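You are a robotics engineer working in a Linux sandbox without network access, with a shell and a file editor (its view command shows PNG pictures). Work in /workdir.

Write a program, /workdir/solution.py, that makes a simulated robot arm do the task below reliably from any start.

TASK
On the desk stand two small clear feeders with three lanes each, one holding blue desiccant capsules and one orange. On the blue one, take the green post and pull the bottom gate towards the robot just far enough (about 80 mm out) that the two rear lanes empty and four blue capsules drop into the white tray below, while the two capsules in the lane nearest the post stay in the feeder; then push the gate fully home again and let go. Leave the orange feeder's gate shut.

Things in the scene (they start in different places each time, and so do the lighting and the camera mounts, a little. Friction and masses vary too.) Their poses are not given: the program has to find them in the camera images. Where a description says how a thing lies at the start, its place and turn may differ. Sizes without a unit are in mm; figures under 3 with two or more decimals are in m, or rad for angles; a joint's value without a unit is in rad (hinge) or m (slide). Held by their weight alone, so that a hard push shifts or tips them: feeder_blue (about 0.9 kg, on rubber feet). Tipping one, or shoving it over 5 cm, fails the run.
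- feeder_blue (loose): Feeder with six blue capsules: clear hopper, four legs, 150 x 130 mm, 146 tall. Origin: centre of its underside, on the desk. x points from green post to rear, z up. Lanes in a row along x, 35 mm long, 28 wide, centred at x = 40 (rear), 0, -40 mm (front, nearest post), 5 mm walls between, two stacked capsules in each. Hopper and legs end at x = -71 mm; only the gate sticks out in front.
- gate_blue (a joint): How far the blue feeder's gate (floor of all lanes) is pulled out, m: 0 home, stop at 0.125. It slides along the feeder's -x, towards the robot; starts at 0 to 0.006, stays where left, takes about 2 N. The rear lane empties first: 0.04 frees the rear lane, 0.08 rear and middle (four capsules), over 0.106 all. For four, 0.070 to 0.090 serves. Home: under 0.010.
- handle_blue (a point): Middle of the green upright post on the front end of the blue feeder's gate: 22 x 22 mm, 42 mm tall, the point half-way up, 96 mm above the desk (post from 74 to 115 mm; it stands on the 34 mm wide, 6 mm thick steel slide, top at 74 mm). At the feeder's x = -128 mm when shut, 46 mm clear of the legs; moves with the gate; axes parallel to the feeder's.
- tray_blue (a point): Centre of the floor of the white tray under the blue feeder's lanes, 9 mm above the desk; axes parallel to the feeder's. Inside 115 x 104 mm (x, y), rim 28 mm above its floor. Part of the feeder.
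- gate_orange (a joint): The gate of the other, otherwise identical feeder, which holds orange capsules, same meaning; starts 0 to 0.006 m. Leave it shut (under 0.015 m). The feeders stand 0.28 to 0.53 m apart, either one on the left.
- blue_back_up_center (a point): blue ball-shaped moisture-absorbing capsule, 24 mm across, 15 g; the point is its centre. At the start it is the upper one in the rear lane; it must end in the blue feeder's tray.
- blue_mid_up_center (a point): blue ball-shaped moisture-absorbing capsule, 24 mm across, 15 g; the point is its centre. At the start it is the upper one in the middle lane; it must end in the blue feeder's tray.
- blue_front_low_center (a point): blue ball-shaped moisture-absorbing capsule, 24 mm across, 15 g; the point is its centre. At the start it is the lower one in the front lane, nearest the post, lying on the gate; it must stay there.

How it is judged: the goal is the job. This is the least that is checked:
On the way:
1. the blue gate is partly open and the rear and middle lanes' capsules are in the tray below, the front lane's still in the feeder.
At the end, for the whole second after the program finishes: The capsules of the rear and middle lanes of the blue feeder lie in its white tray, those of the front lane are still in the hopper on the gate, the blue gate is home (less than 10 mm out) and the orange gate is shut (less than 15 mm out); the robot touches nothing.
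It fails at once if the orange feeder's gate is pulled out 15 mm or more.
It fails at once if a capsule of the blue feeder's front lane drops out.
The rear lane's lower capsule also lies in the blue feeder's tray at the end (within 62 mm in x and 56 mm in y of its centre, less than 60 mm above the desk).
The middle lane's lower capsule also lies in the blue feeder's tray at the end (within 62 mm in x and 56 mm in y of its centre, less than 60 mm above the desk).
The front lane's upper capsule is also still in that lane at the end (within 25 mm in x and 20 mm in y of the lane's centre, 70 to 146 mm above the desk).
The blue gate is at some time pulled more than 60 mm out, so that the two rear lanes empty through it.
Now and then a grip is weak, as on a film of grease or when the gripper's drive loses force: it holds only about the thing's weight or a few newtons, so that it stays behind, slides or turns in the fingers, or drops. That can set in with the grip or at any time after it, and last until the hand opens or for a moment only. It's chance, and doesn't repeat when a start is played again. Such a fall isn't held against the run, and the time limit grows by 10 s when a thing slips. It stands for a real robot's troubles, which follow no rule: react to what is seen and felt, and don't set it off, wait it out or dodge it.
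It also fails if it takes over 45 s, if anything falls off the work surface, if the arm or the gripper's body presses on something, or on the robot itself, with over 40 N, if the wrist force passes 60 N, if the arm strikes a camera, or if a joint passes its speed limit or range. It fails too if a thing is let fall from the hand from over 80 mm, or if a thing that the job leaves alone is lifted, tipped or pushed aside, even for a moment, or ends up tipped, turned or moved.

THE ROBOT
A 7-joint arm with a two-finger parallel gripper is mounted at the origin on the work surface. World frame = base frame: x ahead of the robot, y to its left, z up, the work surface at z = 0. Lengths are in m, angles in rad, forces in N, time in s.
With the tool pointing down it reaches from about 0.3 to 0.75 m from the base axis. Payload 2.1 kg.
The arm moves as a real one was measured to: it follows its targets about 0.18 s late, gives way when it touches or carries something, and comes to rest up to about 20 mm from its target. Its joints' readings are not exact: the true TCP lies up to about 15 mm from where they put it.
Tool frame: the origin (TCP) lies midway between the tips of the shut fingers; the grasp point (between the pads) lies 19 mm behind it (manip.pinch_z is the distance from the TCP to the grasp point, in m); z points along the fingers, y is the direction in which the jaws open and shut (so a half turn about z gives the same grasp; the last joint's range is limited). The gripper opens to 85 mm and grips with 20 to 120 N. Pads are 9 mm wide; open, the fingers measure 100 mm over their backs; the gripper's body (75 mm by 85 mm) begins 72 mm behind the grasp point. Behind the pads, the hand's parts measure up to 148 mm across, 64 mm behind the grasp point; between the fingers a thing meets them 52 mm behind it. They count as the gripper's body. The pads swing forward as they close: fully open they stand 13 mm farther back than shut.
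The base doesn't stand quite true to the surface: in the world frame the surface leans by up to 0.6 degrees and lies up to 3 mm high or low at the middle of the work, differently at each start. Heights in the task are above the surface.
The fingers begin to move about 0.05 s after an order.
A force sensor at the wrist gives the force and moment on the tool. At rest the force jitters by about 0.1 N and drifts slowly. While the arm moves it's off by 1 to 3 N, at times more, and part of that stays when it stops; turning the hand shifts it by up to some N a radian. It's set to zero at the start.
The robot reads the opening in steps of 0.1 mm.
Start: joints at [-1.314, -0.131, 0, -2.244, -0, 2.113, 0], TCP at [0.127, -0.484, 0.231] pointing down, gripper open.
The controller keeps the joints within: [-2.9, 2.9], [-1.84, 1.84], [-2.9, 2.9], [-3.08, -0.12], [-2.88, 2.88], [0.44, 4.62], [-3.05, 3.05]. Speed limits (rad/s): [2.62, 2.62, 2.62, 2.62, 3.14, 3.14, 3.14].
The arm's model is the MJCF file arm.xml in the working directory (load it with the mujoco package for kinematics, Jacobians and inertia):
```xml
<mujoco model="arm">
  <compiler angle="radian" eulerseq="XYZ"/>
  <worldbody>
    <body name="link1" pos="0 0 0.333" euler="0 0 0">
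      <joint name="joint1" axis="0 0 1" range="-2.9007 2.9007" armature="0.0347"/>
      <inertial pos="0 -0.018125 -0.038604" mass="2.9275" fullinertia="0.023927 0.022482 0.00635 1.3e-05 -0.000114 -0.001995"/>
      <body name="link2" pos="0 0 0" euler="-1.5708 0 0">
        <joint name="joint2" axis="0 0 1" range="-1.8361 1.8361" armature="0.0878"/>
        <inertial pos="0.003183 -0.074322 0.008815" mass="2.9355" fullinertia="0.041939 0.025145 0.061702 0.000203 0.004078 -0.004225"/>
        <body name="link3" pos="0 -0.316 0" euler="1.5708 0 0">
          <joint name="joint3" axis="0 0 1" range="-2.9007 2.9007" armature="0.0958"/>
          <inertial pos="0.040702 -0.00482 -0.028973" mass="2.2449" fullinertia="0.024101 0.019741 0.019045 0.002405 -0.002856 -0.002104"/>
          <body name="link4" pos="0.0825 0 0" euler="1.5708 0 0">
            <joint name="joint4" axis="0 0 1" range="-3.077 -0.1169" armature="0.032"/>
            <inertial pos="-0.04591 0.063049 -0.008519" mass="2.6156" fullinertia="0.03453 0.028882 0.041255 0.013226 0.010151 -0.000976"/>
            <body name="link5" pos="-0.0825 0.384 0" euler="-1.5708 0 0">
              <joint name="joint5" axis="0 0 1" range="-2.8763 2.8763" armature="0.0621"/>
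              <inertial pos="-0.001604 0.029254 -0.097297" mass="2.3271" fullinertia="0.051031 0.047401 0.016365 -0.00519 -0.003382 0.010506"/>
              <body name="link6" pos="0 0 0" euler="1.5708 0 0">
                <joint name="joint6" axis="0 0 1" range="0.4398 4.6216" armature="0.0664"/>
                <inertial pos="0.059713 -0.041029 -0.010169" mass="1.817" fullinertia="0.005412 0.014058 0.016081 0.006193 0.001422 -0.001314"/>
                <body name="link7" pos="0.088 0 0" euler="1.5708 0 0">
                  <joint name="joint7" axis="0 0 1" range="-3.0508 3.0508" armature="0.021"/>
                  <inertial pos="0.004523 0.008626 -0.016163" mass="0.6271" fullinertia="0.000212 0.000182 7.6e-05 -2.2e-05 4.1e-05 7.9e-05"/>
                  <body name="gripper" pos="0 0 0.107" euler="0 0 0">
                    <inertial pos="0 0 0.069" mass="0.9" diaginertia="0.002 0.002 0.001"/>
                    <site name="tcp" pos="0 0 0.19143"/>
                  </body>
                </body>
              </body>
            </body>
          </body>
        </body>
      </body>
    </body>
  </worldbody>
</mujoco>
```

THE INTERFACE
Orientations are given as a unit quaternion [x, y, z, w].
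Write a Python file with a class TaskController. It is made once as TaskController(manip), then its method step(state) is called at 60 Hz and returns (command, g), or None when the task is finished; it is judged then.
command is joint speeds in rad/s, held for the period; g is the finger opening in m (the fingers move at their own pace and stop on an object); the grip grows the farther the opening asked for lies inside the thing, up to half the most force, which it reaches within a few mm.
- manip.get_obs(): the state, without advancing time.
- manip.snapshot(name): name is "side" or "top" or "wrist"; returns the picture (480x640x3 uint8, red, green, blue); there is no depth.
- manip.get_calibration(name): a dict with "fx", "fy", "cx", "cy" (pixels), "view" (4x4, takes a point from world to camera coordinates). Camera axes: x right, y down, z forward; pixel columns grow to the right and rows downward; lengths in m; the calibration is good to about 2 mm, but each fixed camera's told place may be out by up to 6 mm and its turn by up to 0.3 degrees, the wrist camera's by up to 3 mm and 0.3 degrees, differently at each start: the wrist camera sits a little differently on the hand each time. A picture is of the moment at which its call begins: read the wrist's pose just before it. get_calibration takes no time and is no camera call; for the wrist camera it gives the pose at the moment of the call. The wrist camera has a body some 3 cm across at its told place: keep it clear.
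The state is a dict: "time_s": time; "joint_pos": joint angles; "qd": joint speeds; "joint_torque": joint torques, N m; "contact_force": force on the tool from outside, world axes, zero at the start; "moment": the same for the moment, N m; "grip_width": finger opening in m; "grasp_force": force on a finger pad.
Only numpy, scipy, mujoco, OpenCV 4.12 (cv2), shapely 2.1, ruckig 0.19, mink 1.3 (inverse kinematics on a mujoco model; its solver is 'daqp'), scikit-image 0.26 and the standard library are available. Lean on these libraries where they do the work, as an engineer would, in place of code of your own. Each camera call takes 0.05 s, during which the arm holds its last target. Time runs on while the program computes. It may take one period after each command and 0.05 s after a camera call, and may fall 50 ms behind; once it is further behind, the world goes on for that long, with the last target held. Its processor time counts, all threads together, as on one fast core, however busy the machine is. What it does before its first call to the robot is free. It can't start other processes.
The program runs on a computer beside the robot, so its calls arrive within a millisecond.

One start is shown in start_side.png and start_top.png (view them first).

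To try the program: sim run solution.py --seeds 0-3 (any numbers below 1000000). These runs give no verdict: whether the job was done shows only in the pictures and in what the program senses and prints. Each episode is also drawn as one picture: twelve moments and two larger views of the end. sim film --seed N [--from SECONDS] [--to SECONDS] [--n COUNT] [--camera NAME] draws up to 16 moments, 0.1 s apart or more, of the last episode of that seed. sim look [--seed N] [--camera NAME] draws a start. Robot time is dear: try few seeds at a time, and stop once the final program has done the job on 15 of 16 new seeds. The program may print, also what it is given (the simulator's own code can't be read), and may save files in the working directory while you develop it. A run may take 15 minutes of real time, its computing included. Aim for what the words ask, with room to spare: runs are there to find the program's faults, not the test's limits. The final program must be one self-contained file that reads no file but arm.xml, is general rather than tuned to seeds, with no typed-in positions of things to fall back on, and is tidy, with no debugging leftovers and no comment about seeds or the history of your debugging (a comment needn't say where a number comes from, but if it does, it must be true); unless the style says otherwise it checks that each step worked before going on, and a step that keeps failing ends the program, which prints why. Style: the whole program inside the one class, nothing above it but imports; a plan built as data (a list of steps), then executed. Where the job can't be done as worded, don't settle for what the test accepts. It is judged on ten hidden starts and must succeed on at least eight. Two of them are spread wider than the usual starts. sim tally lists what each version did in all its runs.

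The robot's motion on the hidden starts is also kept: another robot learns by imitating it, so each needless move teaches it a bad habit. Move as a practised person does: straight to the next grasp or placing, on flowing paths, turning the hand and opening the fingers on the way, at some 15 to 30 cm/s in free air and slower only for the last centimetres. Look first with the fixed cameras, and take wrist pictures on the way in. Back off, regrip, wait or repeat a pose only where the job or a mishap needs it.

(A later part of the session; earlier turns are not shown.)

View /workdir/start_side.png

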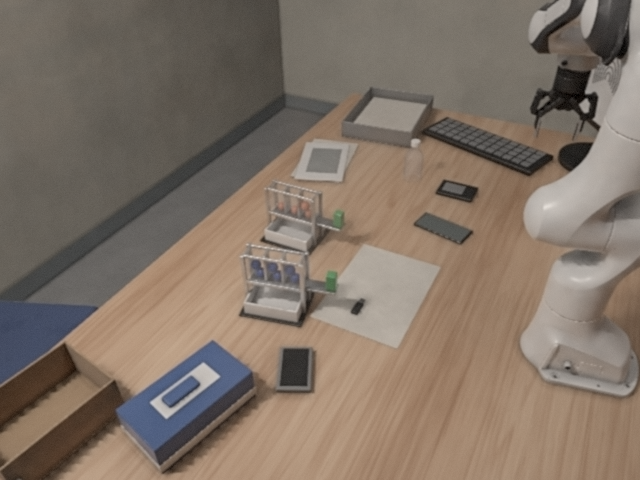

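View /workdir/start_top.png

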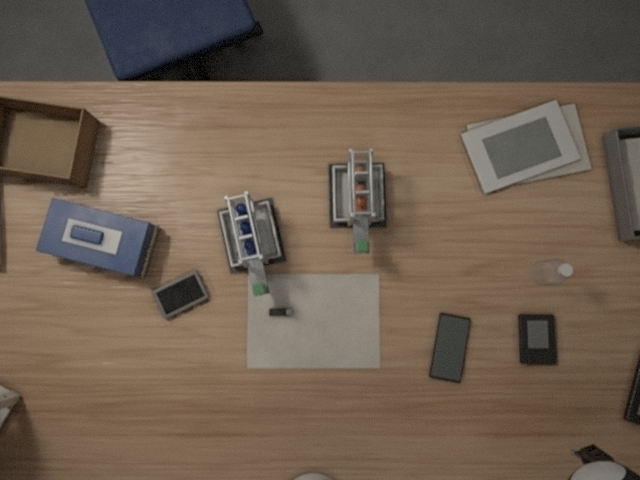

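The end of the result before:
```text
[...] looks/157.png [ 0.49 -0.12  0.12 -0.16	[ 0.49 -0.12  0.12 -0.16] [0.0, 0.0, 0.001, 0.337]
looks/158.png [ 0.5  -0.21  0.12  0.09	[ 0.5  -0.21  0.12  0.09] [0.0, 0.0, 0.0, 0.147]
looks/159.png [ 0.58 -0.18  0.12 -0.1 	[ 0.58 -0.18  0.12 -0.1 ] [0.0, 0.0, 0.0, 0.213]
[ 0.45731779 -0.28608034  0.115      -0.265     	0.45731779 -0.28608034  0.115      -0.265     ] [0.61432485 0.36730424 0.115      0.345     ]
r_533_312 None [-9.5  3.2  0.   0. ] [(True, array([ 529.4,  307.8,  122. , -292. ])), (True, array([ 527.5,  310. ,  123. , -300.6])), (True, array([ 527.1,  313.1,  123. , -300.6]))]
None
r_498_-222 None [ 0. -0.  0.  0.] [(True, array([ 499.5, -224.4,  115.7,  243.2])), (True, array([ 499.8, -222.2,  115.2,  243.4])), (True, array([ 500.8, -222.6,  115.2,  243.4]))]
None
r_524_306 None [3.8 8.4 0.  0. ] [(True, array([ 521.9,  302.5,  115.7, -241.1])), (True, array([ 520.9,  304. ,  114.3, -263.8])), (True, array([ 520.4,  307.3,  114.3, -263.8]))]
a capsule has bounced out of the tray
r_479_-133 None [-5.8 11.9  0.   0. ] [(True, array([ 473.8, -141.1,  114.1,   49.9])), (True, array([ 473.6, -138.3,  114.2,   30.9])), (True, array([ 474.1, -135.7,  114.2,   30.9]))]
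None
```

```bash
cd /workdir; cat > ends.sh <<'E'
rm -rf ends; mkdir ends
for s in $(seq $1 $2); do T=$(grep "^seed $s: " run.txt | sed 's/.*(\([0-9.]*\) s).*/\1/'); a=$(python -c "print(round($T-.25,2))")
f=$(sim film --seed $s --from $a --to $T --n 1 --camera side | cut -d' ' -f2); mv $f ends/${s}_s.png; cp $(ls -t pics/film_*_$s.png | head -1) ends/${s}_f.png; done
python - <<'P'
import cv2,glob,numpy as np
t=[]
for f in sorted(glob.glob('ends/*_s.png')):
    s=cv2.imread(f)[140:360,190:410];F=cv2.imread(f.replace('_s.','_f.'))[675:]
    t.append(cv2.convertScaleAbs(np.hstack([cv2.resize(s,(480,480),interpolation=cv2.INTER_CUBIC),np.vstack([cv2.resize(F[55:280,650:1100],(480,240)),cv2.resize(F[220:400,150:510],(480,240))])]),alpha=1.2))
cv2.imwrite('m.png',np.vstack([np.hstack(t[i:i+2]) for i in range(0,len(t),2)]))
P
E
sim run solution.py --seeds 2000-2007 | tee run.txt | grep -v drawn; bash ends.sh 2000 2007
```

View /workdir/m.png

```text
seed 2000: ran (12.83 s)
  peaks (forces smoothed over 0.04 s; joint_speed as a share of its limit): {'wrist_N': 4.36, 'joint_speed': 0.25}
  printed:
    Done: two lanes emptied and the gate is home.
seed 2001: ran (12.97 s)
  peaks (forces smoothed over 0.04 s; joint_speed as a share of its limit): {'wrist_N': 5.59, 'joint_speed': 0.26}
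  printed:
    Done: two lanes emptied and the gate is home.
seed 2002: ran (13.13 s)
  peaks (forces smoothed over 0.04 s; joint_speed as a share of its limit): {'wrist_N': 4.69, 'joint_speed': 0.23}
  printed:
    Done: two lanes emptied and the gate is home.
seed 2003: ran (12.7 s)
  peaks (forces smoothed over 0.04 s; joint_speed as a share of its limit): {'wrist_N': 6.78, 'joint_speed': 0.28}
  printed:
    Done: two lanes emptied and the gate is home.
seed 2004: ran (12.42 s)
  peaks (forces smoothed over 0.04 s; joint_speed as a share of its limit): {'wrist_N': 6.75, 'joint_speed': 0.38}
  printed:
    Done: two lanes emptied and the gate is home.
seed 2005: ran (13.87 s)
  peaks (forces smoothed over 0.04 s; joint_speed as a share of its limit): {'wrist_N': 4.3, 'joint_speed': 0.27}
  printed:
    Done: two lanes emptied and the gate is home.
seed 2006: ran (14.37 s)
  peaks (forces smoothed over 0.04 s; joint_speed as a share of its limit): {'wrist_N': 4.1, 'joint_speed': 0.3}
  printed:
    Done: two lanes emptied and the gate is home.
seed 2007: ran (13.03 s)
  peaks (forces smoothed over 0.04 s; joint_speed as a share of its limit): {'wrist_N': 4.71, 'joint_speed': 0.26}
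  printed:
    Done: two lanes emptied and the gate is home.
8 run
```

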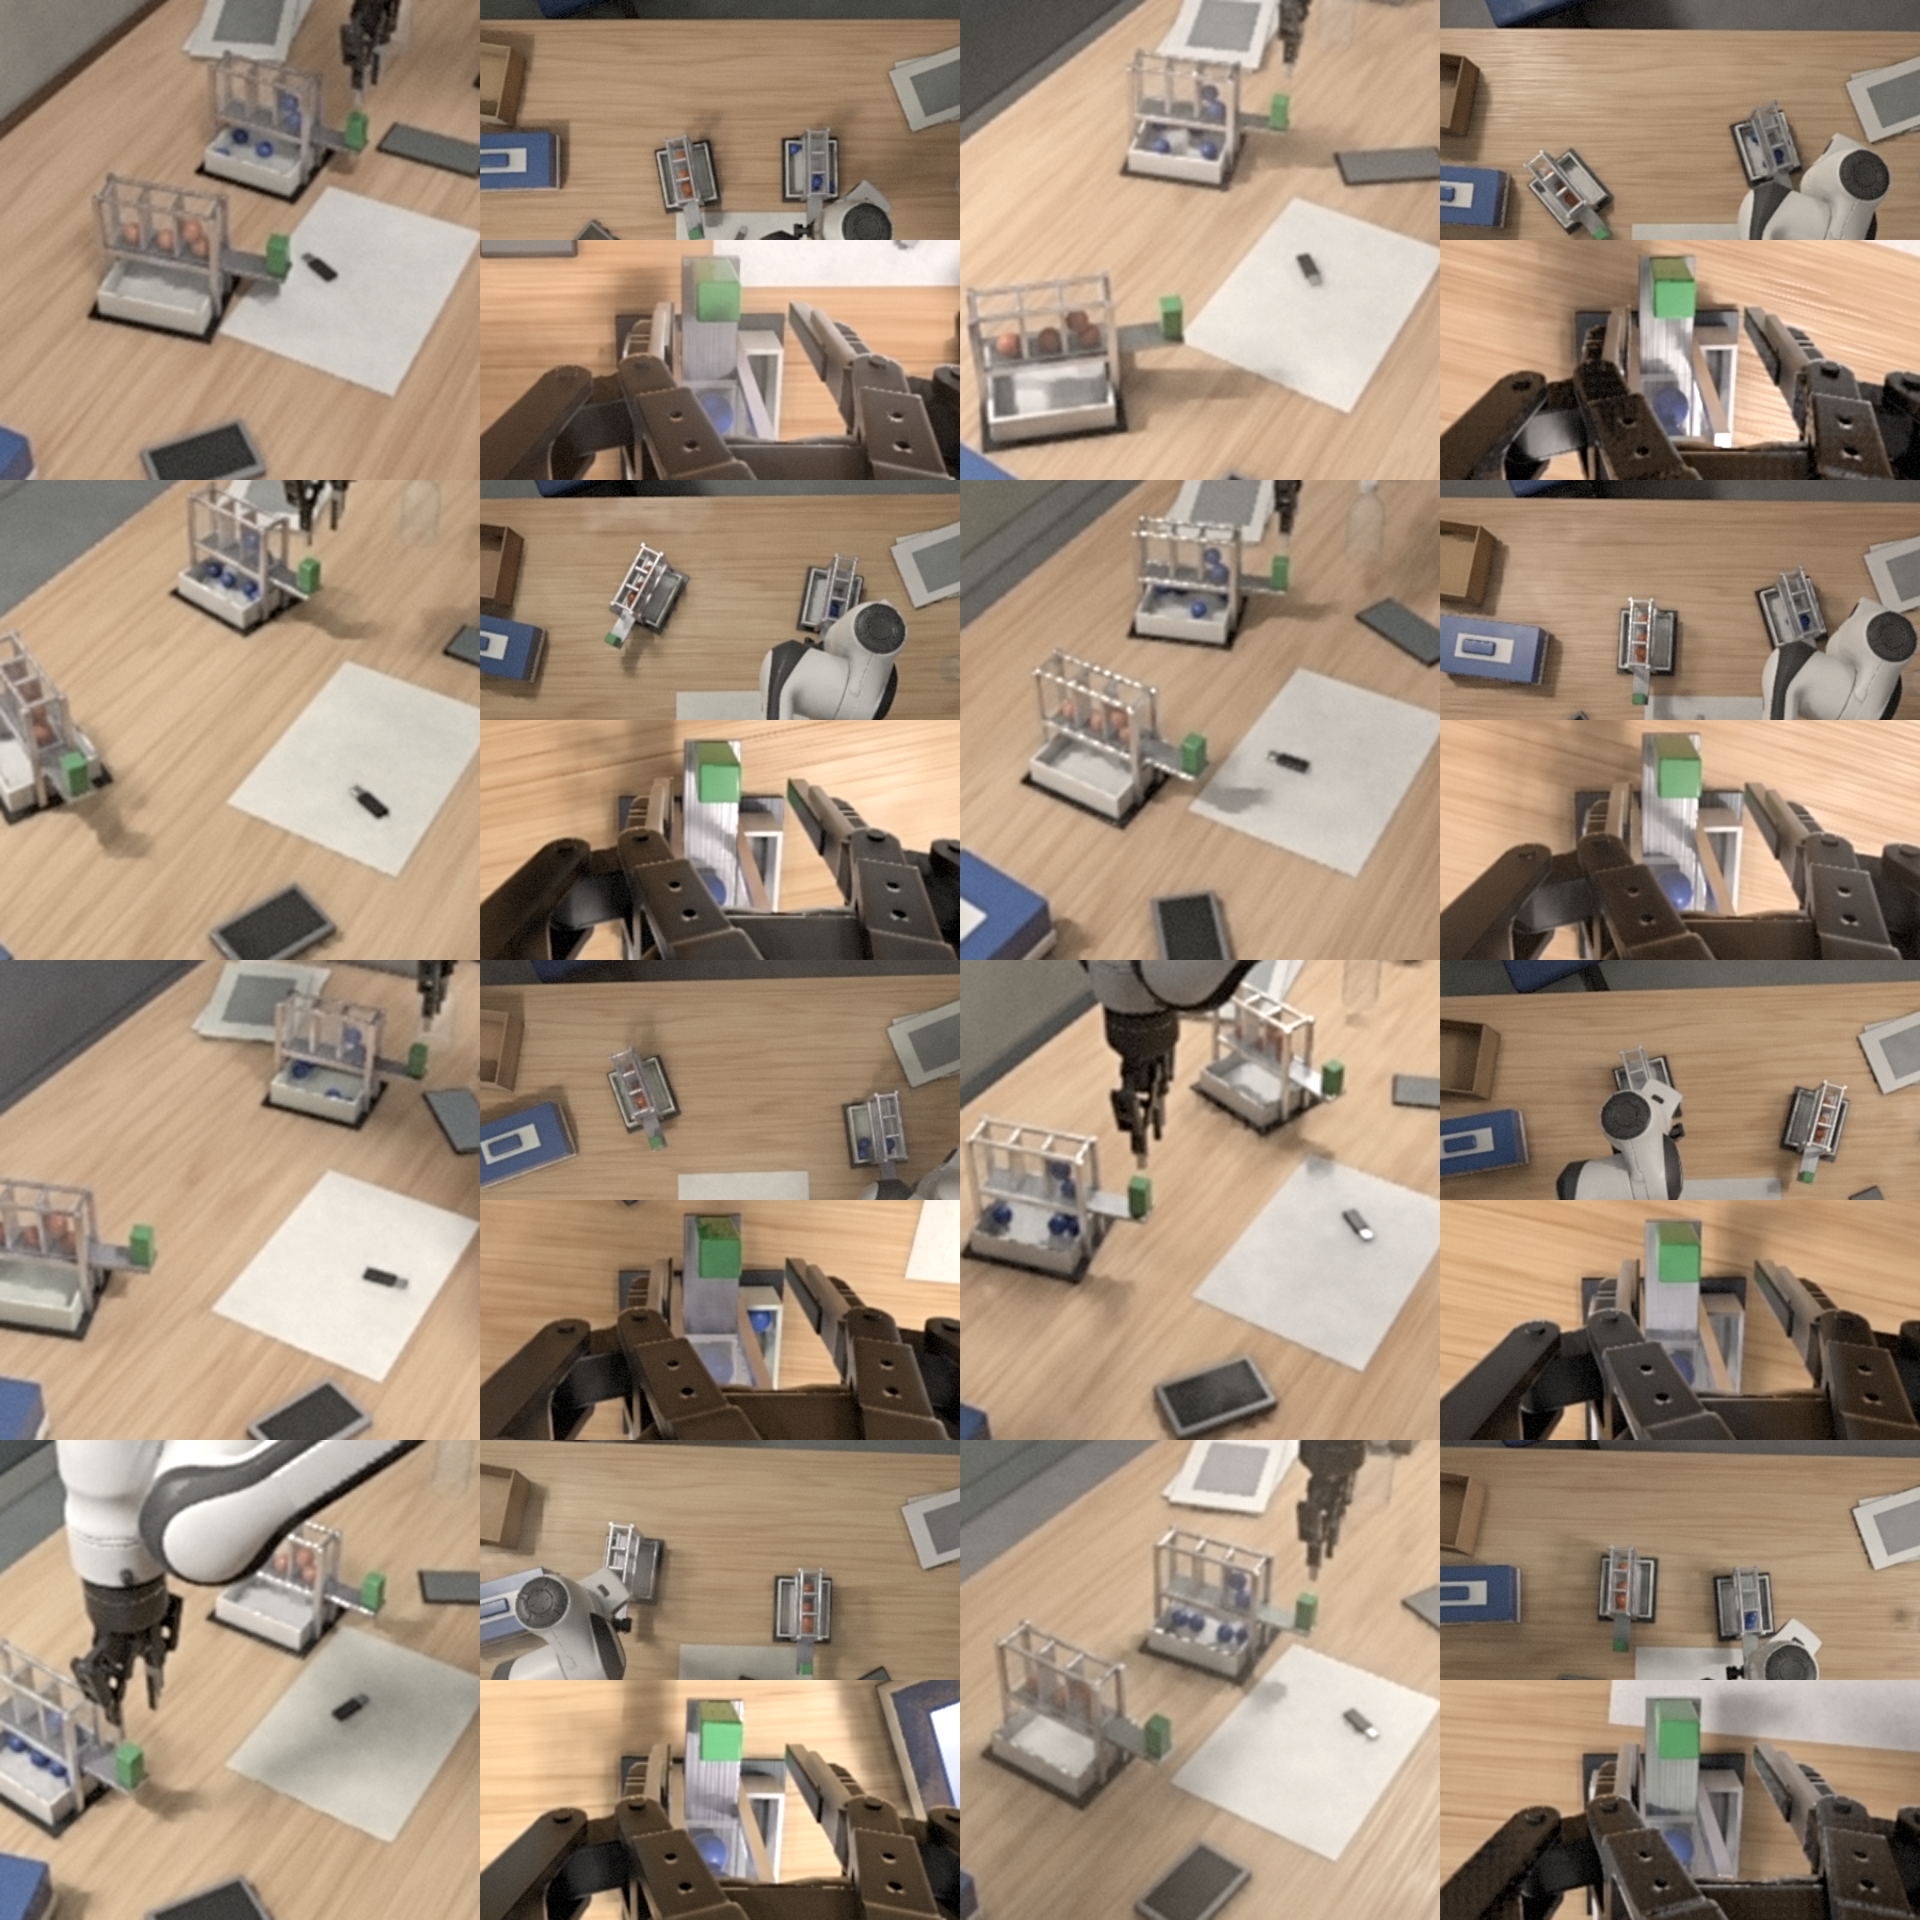

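```bash
cd /workdir; sed -n 20,270p solution.py; awk 'length>120' solution.py; sim run solution.py --seeds 2008-2015 | tee run.txt | grep -v drawn; sed -i 's/140:360,190:410/130:380,160:410/' ends.sh; bash ends.sh 2008 2015
```

View /workdir/m.png

```text
    It returns None if it worked and otherwise the reason why it did not.
    """

    DT = 1 / 60
    UP = np.array([0.0, 0.0, 1.0])
    GREEN, BLUE = (35, 85), (100, 135)  # OpenCV hues

    # The feeder (m).
    POST_SIDE, POST_HEIGHT, POST_TOP = 0.022, 0.041, 0.115
    POST_OUTLINE = 0.0215  # the green looks a little narrower than the post is
    LANES = {"front": 0.088, "middle": 0.128, "rear": 0.168}  # behind the shut post
    CAPSULE_HEIGHTS = (0.086, 0.108)
    REAR_PART = ((0.100, 0.200), (-0.062, 0.062), (0.0, 0.035))  # x, y, z ranges of the tray's rear
    HOPPER = ((0.100, 0.200), (-0.022, 0.022), (0.0, 0.146))
    START_SLACK = 0.006  # how far out the gate may be at the start
    PULL = 0.075  # counted from the start position
    PULL_TOLERANCE = 0.003
    REAR_DROP = (0.017, 0.033)  # the part of the pull in which the rear lane empties
    MOST_DRAG = 0.030

    # The hand (m).
    GRIP_DEPTH = 0.024  # fingertips below the top of the post
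    CRUISE_HEIGHT = 0.235
    WIDE, CLEAR, NEAR, TIGHT = 0.085, 0.046, 0.036, 0.012  # finger openings
    SLIP = 0.003  # a post that has slid this far in the fingers is gripped anew before another try
    OFF_PADS = 0.017  # how far it has slid when the fingers close beside it

    # Speeds (m/s) and forces (N).
    FREE_SPEED, NEAR_SPEED = 0.28, 0.13
    GATE_SPEED, CREEP_SPEED, DROP_SPEED = 0.09, 0.015, 0.011
    STOP_FORCE = 1.3  # rise over the sliding force that marks the gate's home stop
    JAM_FORCE = 9.0
    LEAN = 0.7  # slight pressure down on the post, which keeps the feeder on its feet
    YIELD = 0.004  # m/s per N across the gate's travel

    # The arm's response, and the joint servo built on it.
    DELAY, LAG, INERTIA_LAG = 0.067, 0.145, 0.07
    HAND_STIFFNESS = (420, 420, 420, 11, 11, 11)
    JOINT_STIFFNESS = (32, 24, 40, 20, 28, 20, 8)
    FRICTION = np.array([0.41, 0.69, 0.50, 0.81, 0.53, 0.21, 0.30])  # N m, the part that is made up for
    WIND_SPEED, WIND_RATE = 0.02, 10.0
    POSITION_GAIN, SPEED_GAIN = 3.0, 0.4
    MAX_JOINT_SPEED = 1.8

    def __init__(self, manip):
        self.manip = manip
        self.plan = [
            {"name": "find the blue feeder", "do": self._find_feeder, "tries": 3},
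            {"name": "reach for the post", "do": self._reach, "tries": 3, "mend": self._rise},
            {"name": "grip the post", "do": self._grip, "tries": 3, "mend": self._line_up},
            {"name": "pull the gate", "do": self._pull, "tries": 4, "mend": self._regrip},
            {"name": "see two lanes empty", "do": self._check_lanes, "tries": 2, "mend": self._ease_out},
            {"name": "push the gate home", "do": self._push, "tries": 4, "mend": self._regrip,
             "despite_failure": lambda: self.post_start is not None},
            {"name": "let go", "do": self._let_go, "tries": 2, "despite_failure": lambda: self.guided},
            {"name": "see the desk free of capsules", "do": self._check_desk, "tries": 1},
        ]
        self.script = self._execute()

        model = mujoco.MjModel.from_xml_path("arm.xml")
        self.arm = mink.Configuration(model)
        self.solver = mink.Configuration(model)
        self.tool_task = mink.FrameTask("tcp", "site", position_cost=1.0, orientation_cost=0.3)
        self.elbow_task = mink.PostureTask(model, cost=[0, 0, 0.1, 0, 0, 0, 0])
        self.limits = [mink.ConfigurationLimit(model, min_distance_from_limits=0.05)]

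        self.force, self.force_zero = np.zeros(3), np.zeros(3)
        self._sense(manip.get_obs())
        joints = np.array(self.state["joint_pos"])
        self.solver.update(joints)
        self.elbow_task.set_target(joints)
        self.sent = collections.deque([joints], maxlen=round(self.DELAY / self.DT))
        self.expected, self.expected_speed = joints.copy(), np.zeros(7)
        self.wound = np.zeros(7)
        self.ref = self.hand.copy()
        self.opening = self.WIDE
        self.guided = False  # whether the gate, not the servo, steers the hand sideways

        self.post = None  # x, y, z of the middle of the post's top, and the feeder's yaw
        self.post_start = None  # the same, when first gripped
        self.seat = 0.0  # how far ahead of the fingertips the post was when last gripped
        self.slipped = False
        self.views = {}  # what each fixed camera saw of the feeder, at the start and last
        self.feeder_shift = 0.0  # how far the feeder itself has moved along its x

    def step(self, state):
        self._expect(state["time_s"] - self.now)
        self._sense(state)
        try:
            next(self.script)
        except StopIteration:
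            return None
        return self._servo(), self.opening

    def _execute(self):
        """Runs the plan. After a failure it only shuts a gate it has taken, and lets go."""
        failed = False
        for step in self.plan:
            if failed and not ("despite_failure" in step and step["despite_failure"]()):
                continue
            for attempt in range(step["tries"]):
                problem = None
                if attempt and "mend" in step:
                    problem = yield from step["mend"]()
                problem = problem or (yield from step["do"]())
                if not problem:
                    break
                print(f"{step['name']}: {problem}")
            else:
                print(f"Giving up, could not {step['name']}: {problem}")
                failed = True
        if not failed:
            print("Done: two lanes emptied and the gate is home.")

    # ---- Steps ----

    def _find_feeder(self):
        """Picks the green post that has blue lanes behind it in the top picture."""
        camera, image = self._picture("top")
        _, green, blue = cv2.split(cv2.GaussianBlur(image, (0, 0), 1.0).astype(np.float32))
        _, labels, stats, _ = cv2.connectedComponentsWithStats(self._hue_mask(image, self.BLUE, 45))
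        too_large = (stats[labels, cv2.CC_STAT_AREA] > 800) & (labels > 0)
        allowed = cv2.dilate(too_large.astype(np.uint8), np.ones((11, 11), np.uint8)) == 0
        blueness = cv2.GaussianBlur(allowed * np.maximum(blue - green, 0.0) / (green + 20), (0, 0), 2.5)
        lanes = np.array([(x, 0.0, 0.0) for x in self.LANES.values()])
        yaws = np.arange(-1.2, 1.2, 0.01)
        best, found = 0.015, None
        for blob in self._blobs(self._hue_mask(image, self.GREEN, 50), 25, 400):
            post = self._unproject(camera, blob, self.POST_TOP - 0.010)
            pixels = self._project(camera, np.array([self._place(np.append(post, yaw), lanes) for yaw in yaws]))
            scores = np.median(map_coordinates(blueness, [pixels[..., 1], pixels[..., 0]], order=1), axis=1)
            if scores.max() > best:
                best = scores.max()
                peak = (scores > 0.6 * best) & (np.abs(yaws - yaws[scores.argmax()]) < 0.15)
                found = np.array([*post[:2], self.POST_TOP, yaws[peak].mean()])
        if found is None:
            yield
            return "no green post with blue lanes behind it"
        self.post = found
        self._note_feeder("top", camera, image, self.post)
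        camera, image = self._picture("side")
        pose = self._match_outline(camera, self._greenness(image), margin=12)
        self._note_feeder("side", camera, image, self.post if pose is None else pose)

    def _reach(self):
        """One sweep down onto the post, steered by wrist pictures taken on the way in."""
        start, goal = self.ref.copy(), self._grip_pose()
        path, length = self._approach_path(start[:3], goal[:3])
        descent = min(0.13, 0.8 * length)
        legs = [(length - descent, self.FREE_SPEED, self.NEAR_SPEED), (descent, self.NEAR_SPEED, 0.0)]
        look_heights, sightings = [0.115, 0.060], 0
        rough, shift = np.zeros(4), np.zeros(4)
        for done in self._timing(legs, linger=0.2):
            turned = np.clip(done / max(length - 0.15, 0.5 * length), 0.0, 1.0)
            yaw = start[3] + turned ** 2 * (3 - 2 * turned) * (goal[3] - start[3])
            rough += 0.13 * (self._grip_pose() - goal - rough)
            shift += 0.13 * (rough - shift)
            self.ref = np.append(path(done), yaw) + shift
            height = self.hand[2] - self._grip_pose()[2]
            self.opening = np.interp(height, [0.005, 0.085], [self.NEAR, self.WIDE])
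            yield
            if look_heights and height < look_heights[0] and length - done < 0.2:
                look_heights.pop(0)
                sightings += self._sight_post(trust=0.6)
                if not look_heights and not sightings:
                    yield from self._brake(self.UP)
                    return "the wrist camera does not see the post"
        return (yield from self._settle())

    def _grip(self):
        """Closes gently, letting the post centre the hand, and notes where the post sits."""
        self.opening = min(self.opening, self.NEAR)
        deadline = self.now + 1.5
        while self.now < deadline and not (self.opening == self.TIGHT and self._holding()):
            self.opening = max(self.opening - 0.05 * self.DT, self.TIGHT)
            self.guided = self.state["grip_width"] < self.POST_SIDE + 0.007
            if not self.guided:
                self.force_zero += 0.3 * (self.force - self.force_zero)
            yield
        if not self._holding():
            return f"the fingers stopped at {self.state['grip_width'] * 1000:.0f} mm"
        if not self._track_post():
            return "the post is not seen between the fingers"
        if self.post_start is None:
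            self.post_start = self.post.copy()
        self.seat = self._post_ahead()
        self.slipped = False

    def _pull(self):
        """Creeps while the rear lane lets go: dropped in a rush, a capsule can glance over the tray's rim."""
        if abs(self.feeder_shift) > self.MOST_DRAG:
            return "the feeder comes along with the gate"
        out, legs = self._gate_out(), []
        for end, top_speed, end_speed in ((self.REAR_DROP[0], self.GATE_SPEED / 2, self.DROP_SPEED),
                                          (self.REAR_DROP[1], self.DROP_SPEED, self.DROP_SPEED),
                                          (self.PULL, self.GATE_SPEED, 0.0)):
            if end - out > 0.002:
                legs.append((end - out, top_speed, end_speed))
                out = end
        problem = yield from self._stroke(-1.0, legs)
        if not problem and self._gate_out() < self.PULL - self.PULL_TOLERANCE:
            problem = f"the gate came only {self._gate_out() * 1000:.0f} mm out"
        return problem

    def _check_lanes(self):
        """A lane counts as full while both fixed cameras see much of the blue it had at the start."""
        yield
        for lane in ("middle", "rear"):
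            if min(self._blue_left(view, lane) for view in self.views.values()) > 0.7:
                return f"the {lane} lane is still full"

    def _push(self):
        """Pushes briskly most of the way, then creeps until the home stop is felt."""
        out = self._gate_out()
        brisk = out - 0.003 if out > 0.005 else 0.0
        legs = [(brisk, self.GATE_SPEED, self.CREEP_SPEED)] if brisk else []
        legs.append((max(out - brisk + self.START_SLACK + 0.001, 0.001), self.CREEP_SPEED, 0.0))
        problem = yield from self._stroke(1.0, legs, to_stop=True)
        if not problem and self._gate_out() > 0.0015:
            problem = f"the gate is still {self._gate_out() * 1000:.0f} mm out"
        return problem

    def _let_go(self):
        yield from self._open()
        if self.state["grip_width"] < self.NEAR:
            return "the fingers do not open"
        yield from self._rise()

    def _check_desk(self):
        """Looks in the last top picture for a new blue spot away from the feeder."""
        view = self.views["top"]
        old = cv2.dilate(self._hue_mask(view["first"], self.BLUE, 30), np.ones((7, 7), np.uint8))
        centre = self._place(view["pose"], np.array([self.LANES["middle"] + self.feeder_shift, 0.0, 0.0]))
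        yield
        for spot in self._blobs(self._hue_mask(view["last"], self.BLUE, 55) & ~old, 25, 200):
            if np.linalg.norm((self._unproject(view["camera"], spot, 0.012) - centre)[:2]) > 0.09:
                return "a capsule has bounced out of the tray"

    # ---- Remedies ----

    def _regrip(self):
        if self.slipped:
            return (yield from self._line_up()) or (yield from self._grip())

    def _line_up(self):
        """Opens the fingers and brings them back on either side of the post."""
        yield from self._open()
        yield from self._move(self._grip_pose(), self.GATE_SPEED)
        if not self._track_post():
            return "the post is not seen near the fingers"
        yield from self._move(self._grip_pose(), self.GATE_SPEED)
seed 2008: ran (12.83 s)
  peaks (forces smoothed over 0.04 s; joint_speed as a share of its limit): {'wrist_N': 4.19, 'joint_speed': 0.24}
  printed:
    Done: two lanes emptied and the gate is home.
seed 2009: ran (13.83 s)
  peaks (forces smoothed over 0.04 s; joint_speed as a share of its limit): {'wrist_N': 4.05, 'joint_speed': 0.29}
  printed:
    Done: two lanes emptied and the gate is home.
seed 2010: ran (13.55 s)
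  peaks (forces smoothed over 0.04 s; joint_speed as a share of its limit): {'wrist_N': 4.94, 'joint_speed': 0.29}
  printed:
    Done: two lanes emptied and the gate is home.
seed 2011: ran (13.12 s)
  peaks (forces smoothed over 0.04 s; joint_speed as a share of its limit): {'wrist_N': 4.18, 'joint_speed': 0.24}
  printed:
    Done: two lanes emptied and the gate is home.
seed 2012: ran (14.1 s)
  peaks (forces smoothed over 0.04 s; joint_speed as a share of its limit): {'wrist_N': 4.2, 'joint_speed': 0.3}
  printed:
    Done: two lanes emptied and the gate is home.
seed 2013: ran (12.85 s)
  peaks (forces smoothed over 0.04 s; joint_speed as a share of its limit): {'wrist_N': 5.45, 'joint_speed': 0.29}
  printed:
    Done: two lanes emptied and the gate is home.
seed 2014: ran (14.1 s)
  peaks (forces smoothed over 0.04 s; joint_speed as a share of its limit): {'wrist_N': 4.03, 'joint_speed': 0.29}
  printed:
    Done: two lanes emptied and the gate is home.
seed 2015: ran (12.93 s)
  peaks (forces smoothed over 0.04 s; joint_speed as a share of its limit): {'wrist_N': 5.94, 'joint_speed': 0.26}
  printed:
    Done: two lanes emptied and the gate is home.
8 run
```

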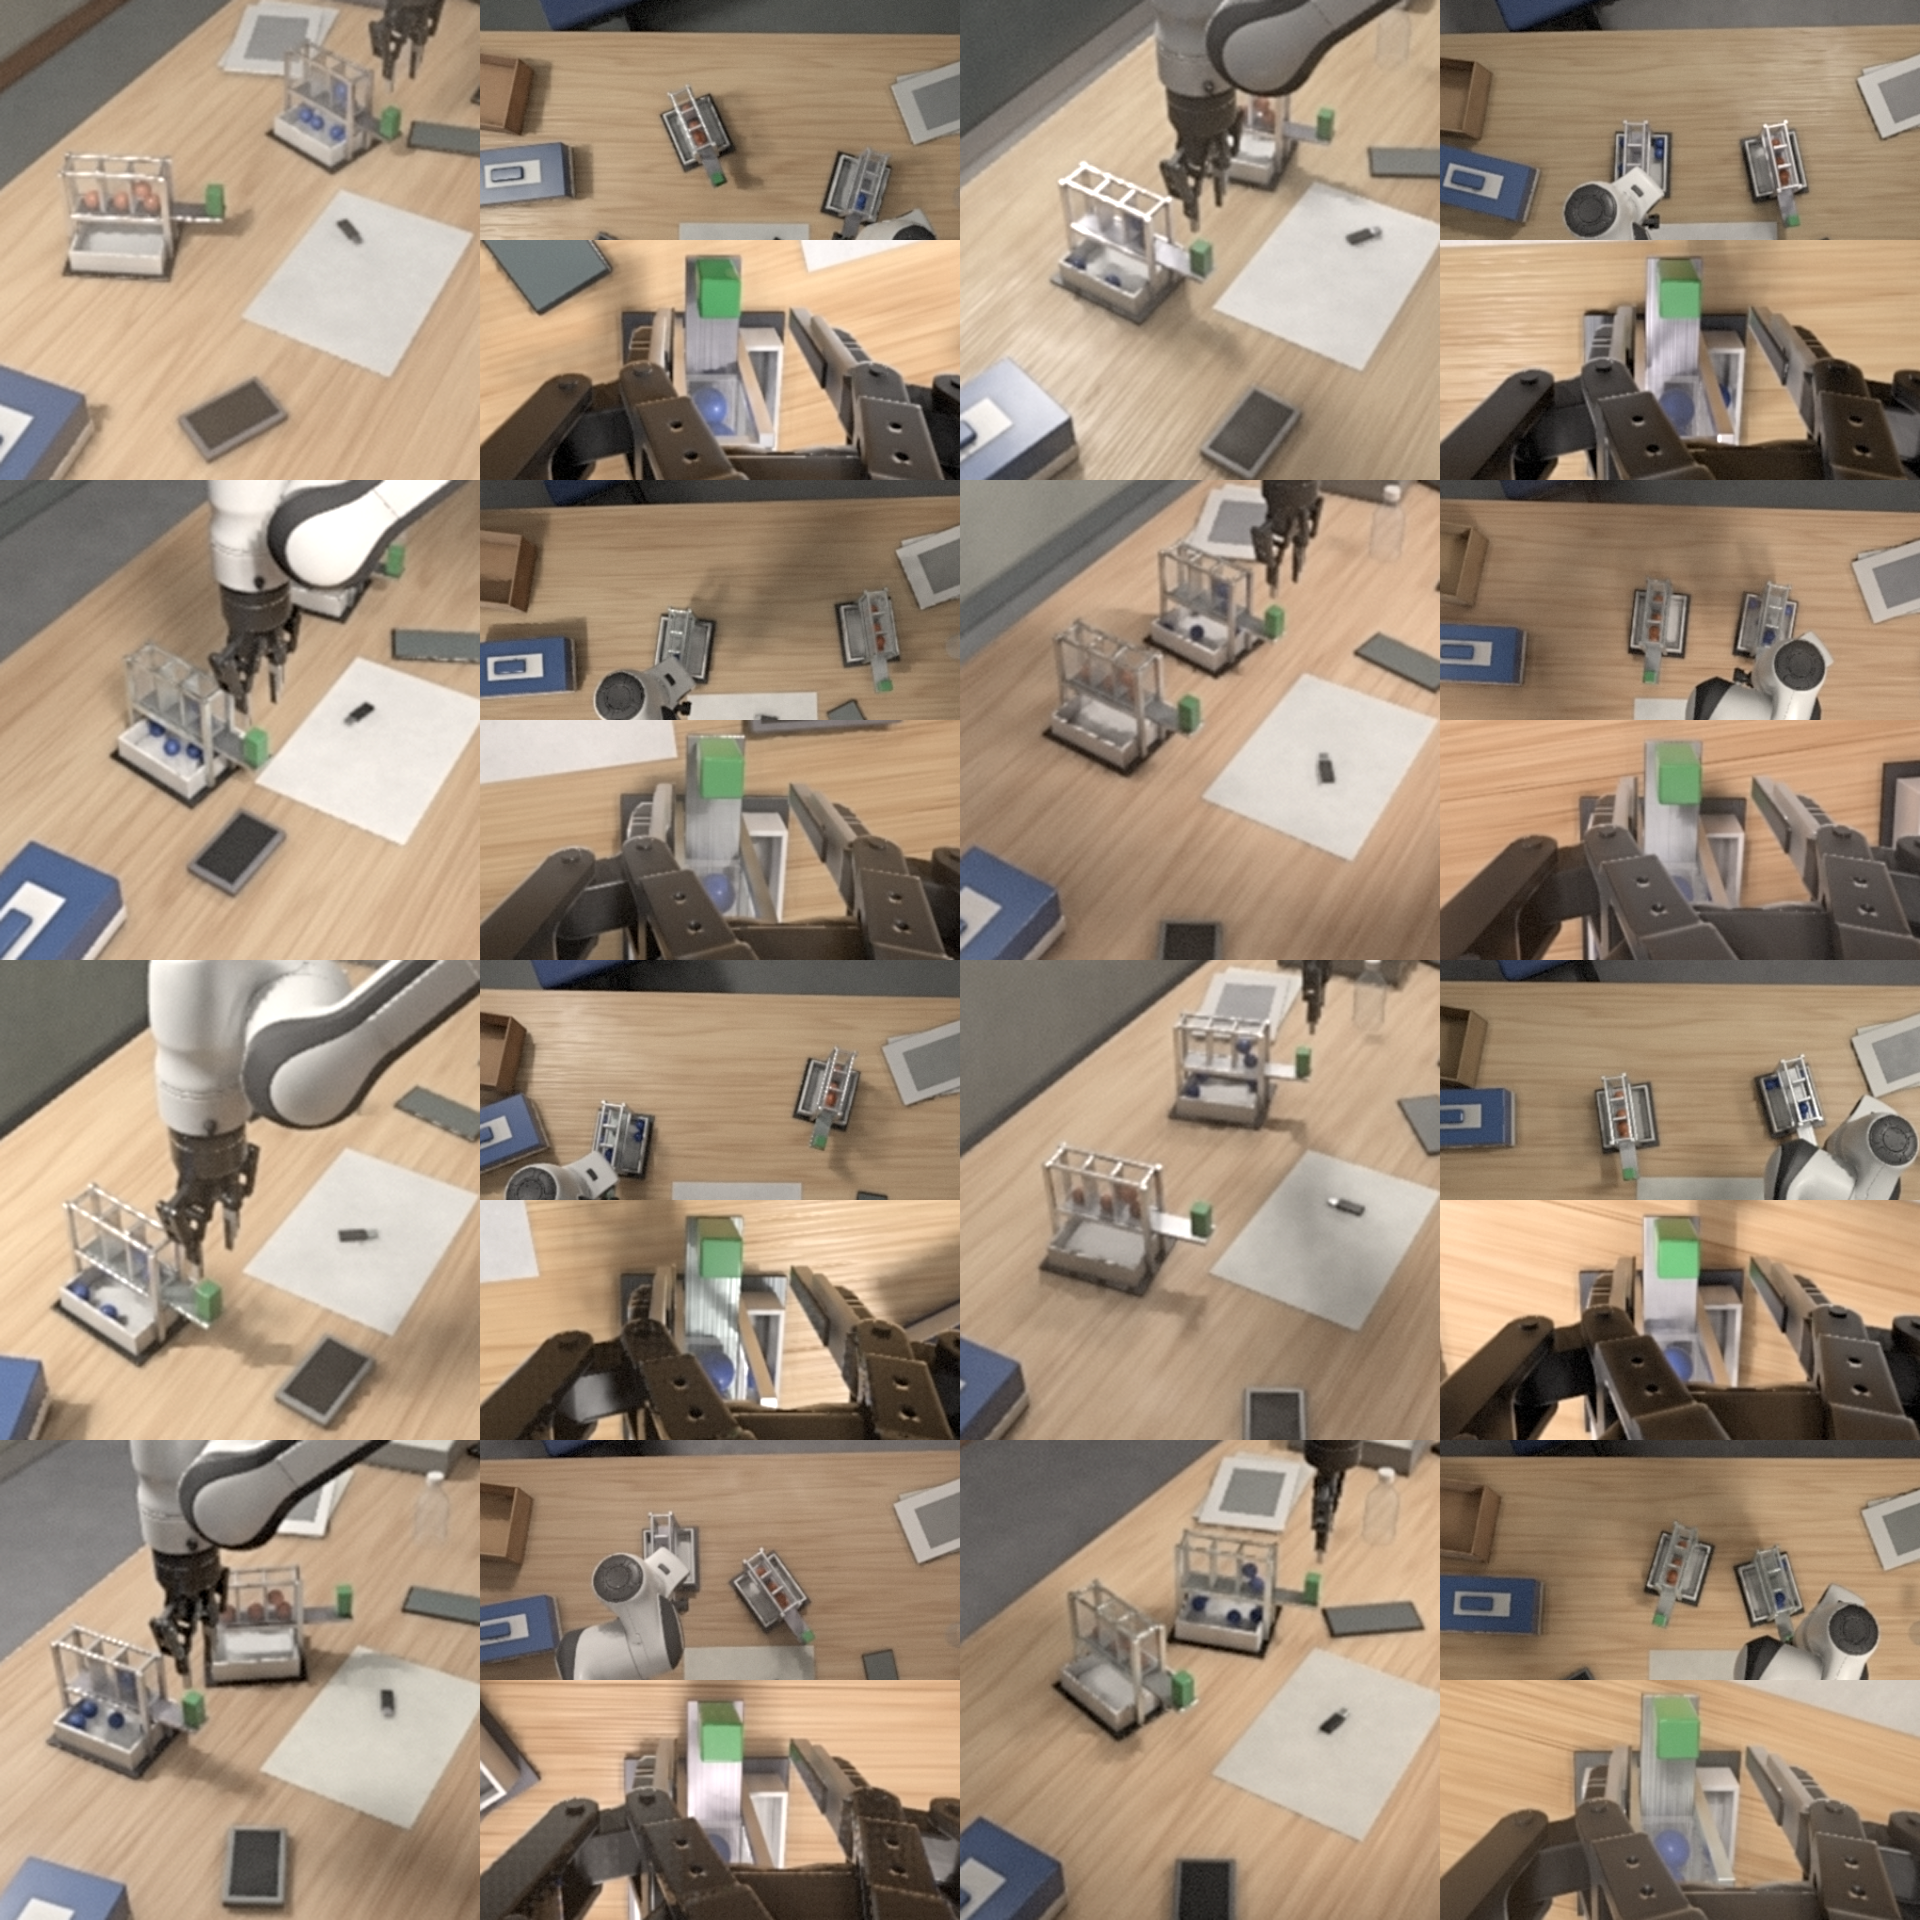

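```bash
cd /workdir; mkdir -p scratch; mv a.py b.py c.py d.py e.py f.py g.py h.py i.py dev*.py drop*.py ident.py probe*.py show.py sol_dbg.py tune*.py view.py *.txt *.npy ends* looks data m.png scratch/; rm -rf __pycache__; ls; sim tally
```

```text
arm.xml
pics
scratch
solution.py
start_side.png
start_top.png
version 1, probe.py: 6 runs, on seeds 0-5; peak wrist force 0 N, highest fall 0 mm, largest shift of a thing to be left alone 0 mm
version 2, probe2.py: 2 runs, on seeds 0-1; peak wrist force 1 N, highest fall 0 mm, largest shift of a thing to be left alone 0 mm
version 3, dev.py: 2 runs, on seeds 0-1; peak wrist force 10 N, highest fall 46 mm, largest shift of a thing to be left alone 82 mm
version 4, dev.py: 4 runs, on seeds 0-3; peak wrist force 6 N, highest fall 59 mm, largest shift of a thing to be left alone 109 mm
version 5, dev.py: 4 runs, on seeds 2,4-6; peak wrist force 5 N, highest fall 54 mm, largest shift of a thing to be left alone 106 mm
version 6, dev2.py: 1 runs, on seeds 7; peak wrist force 4 N, highest fall 37 mm, largest shift of a thing to be left alone 81 mm
version 7, dev2.py: 1 runs, on seeds 8; peak wrist force 5 N, highest fall 61 mm, largest shift of a thing to be left alone 104 mm
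version 8, solution.py as it stands: 16 runs, on seeds 2000-2015; peak wrist force 7 N, highest fall 46 mm, largest shift of a thing to be left alone 119 mm
```

```bash
cd /workdir; for s in $(seq 2000 2015); do f=$(sim film --seed $s --from 0 --to 12.4 --n 2 --camera top | cut -d' ' -f2); mv $f scratch/se_$s.png; done
python - <<'E'
import cv2,numpy as np,pickle
def d(a,b):
    f=lambda x:cv2.GaussianBlur(x,(0,0),1).astype(float)
    m=np.abs(f(a)-f(b)).max(2)>22;o=a.copy();o[m]=(0,0,255);return cv2.resize(o,(480,360))
t=[]
for s in range(2000,2016):
    im=cv2.imread(f'scratch/se_{s}.png');t.append(d(im[:450,:600],im[:450,600:]))
print(im.shape)
for f in('r_523_305','r_559_126','r_464_-231','r_518_175'):
    L,P=pickle.load(open(f'scratch/data/{f}.pkl','rb'));t.append(d(P[1][4][...,::-1].copy(),P[-2][4][...,::-1].copy()))
cv2.imwrite('scratch/m.png',np.vstack([np.hstack(t[i:i+4]) for i in range(0,20,4)]))
E
```

View /workdir/scratch/m.png

```text
(450, 1200, 3)
```

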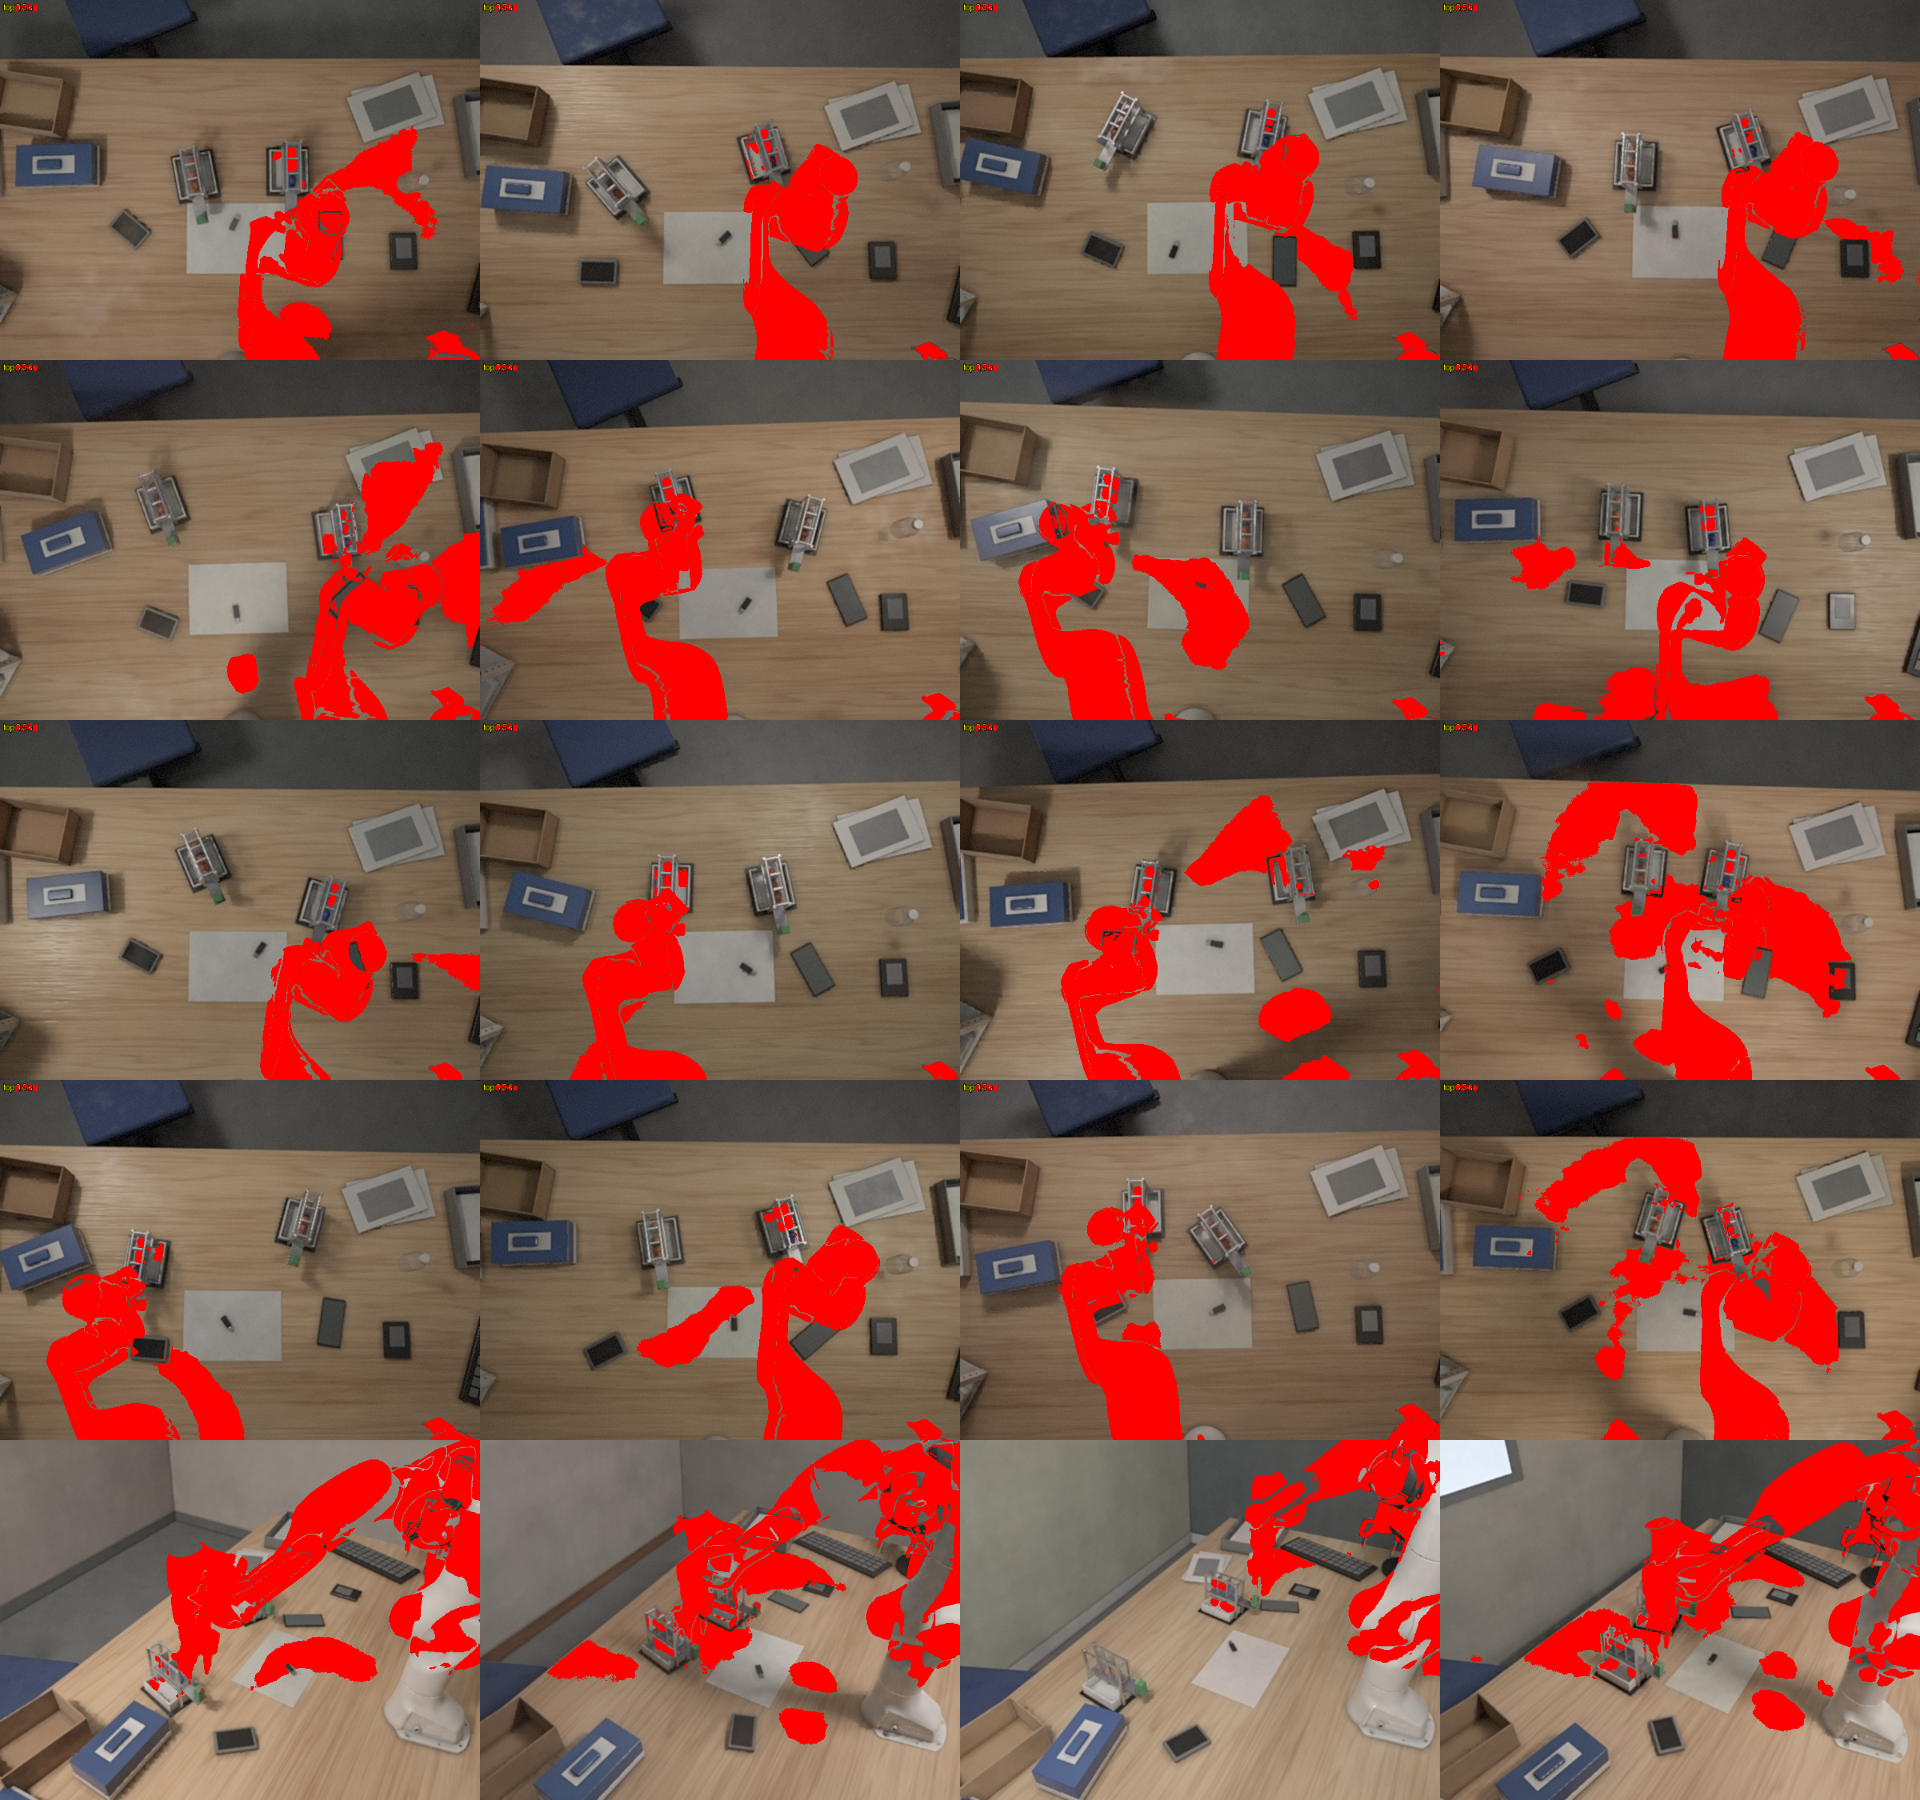

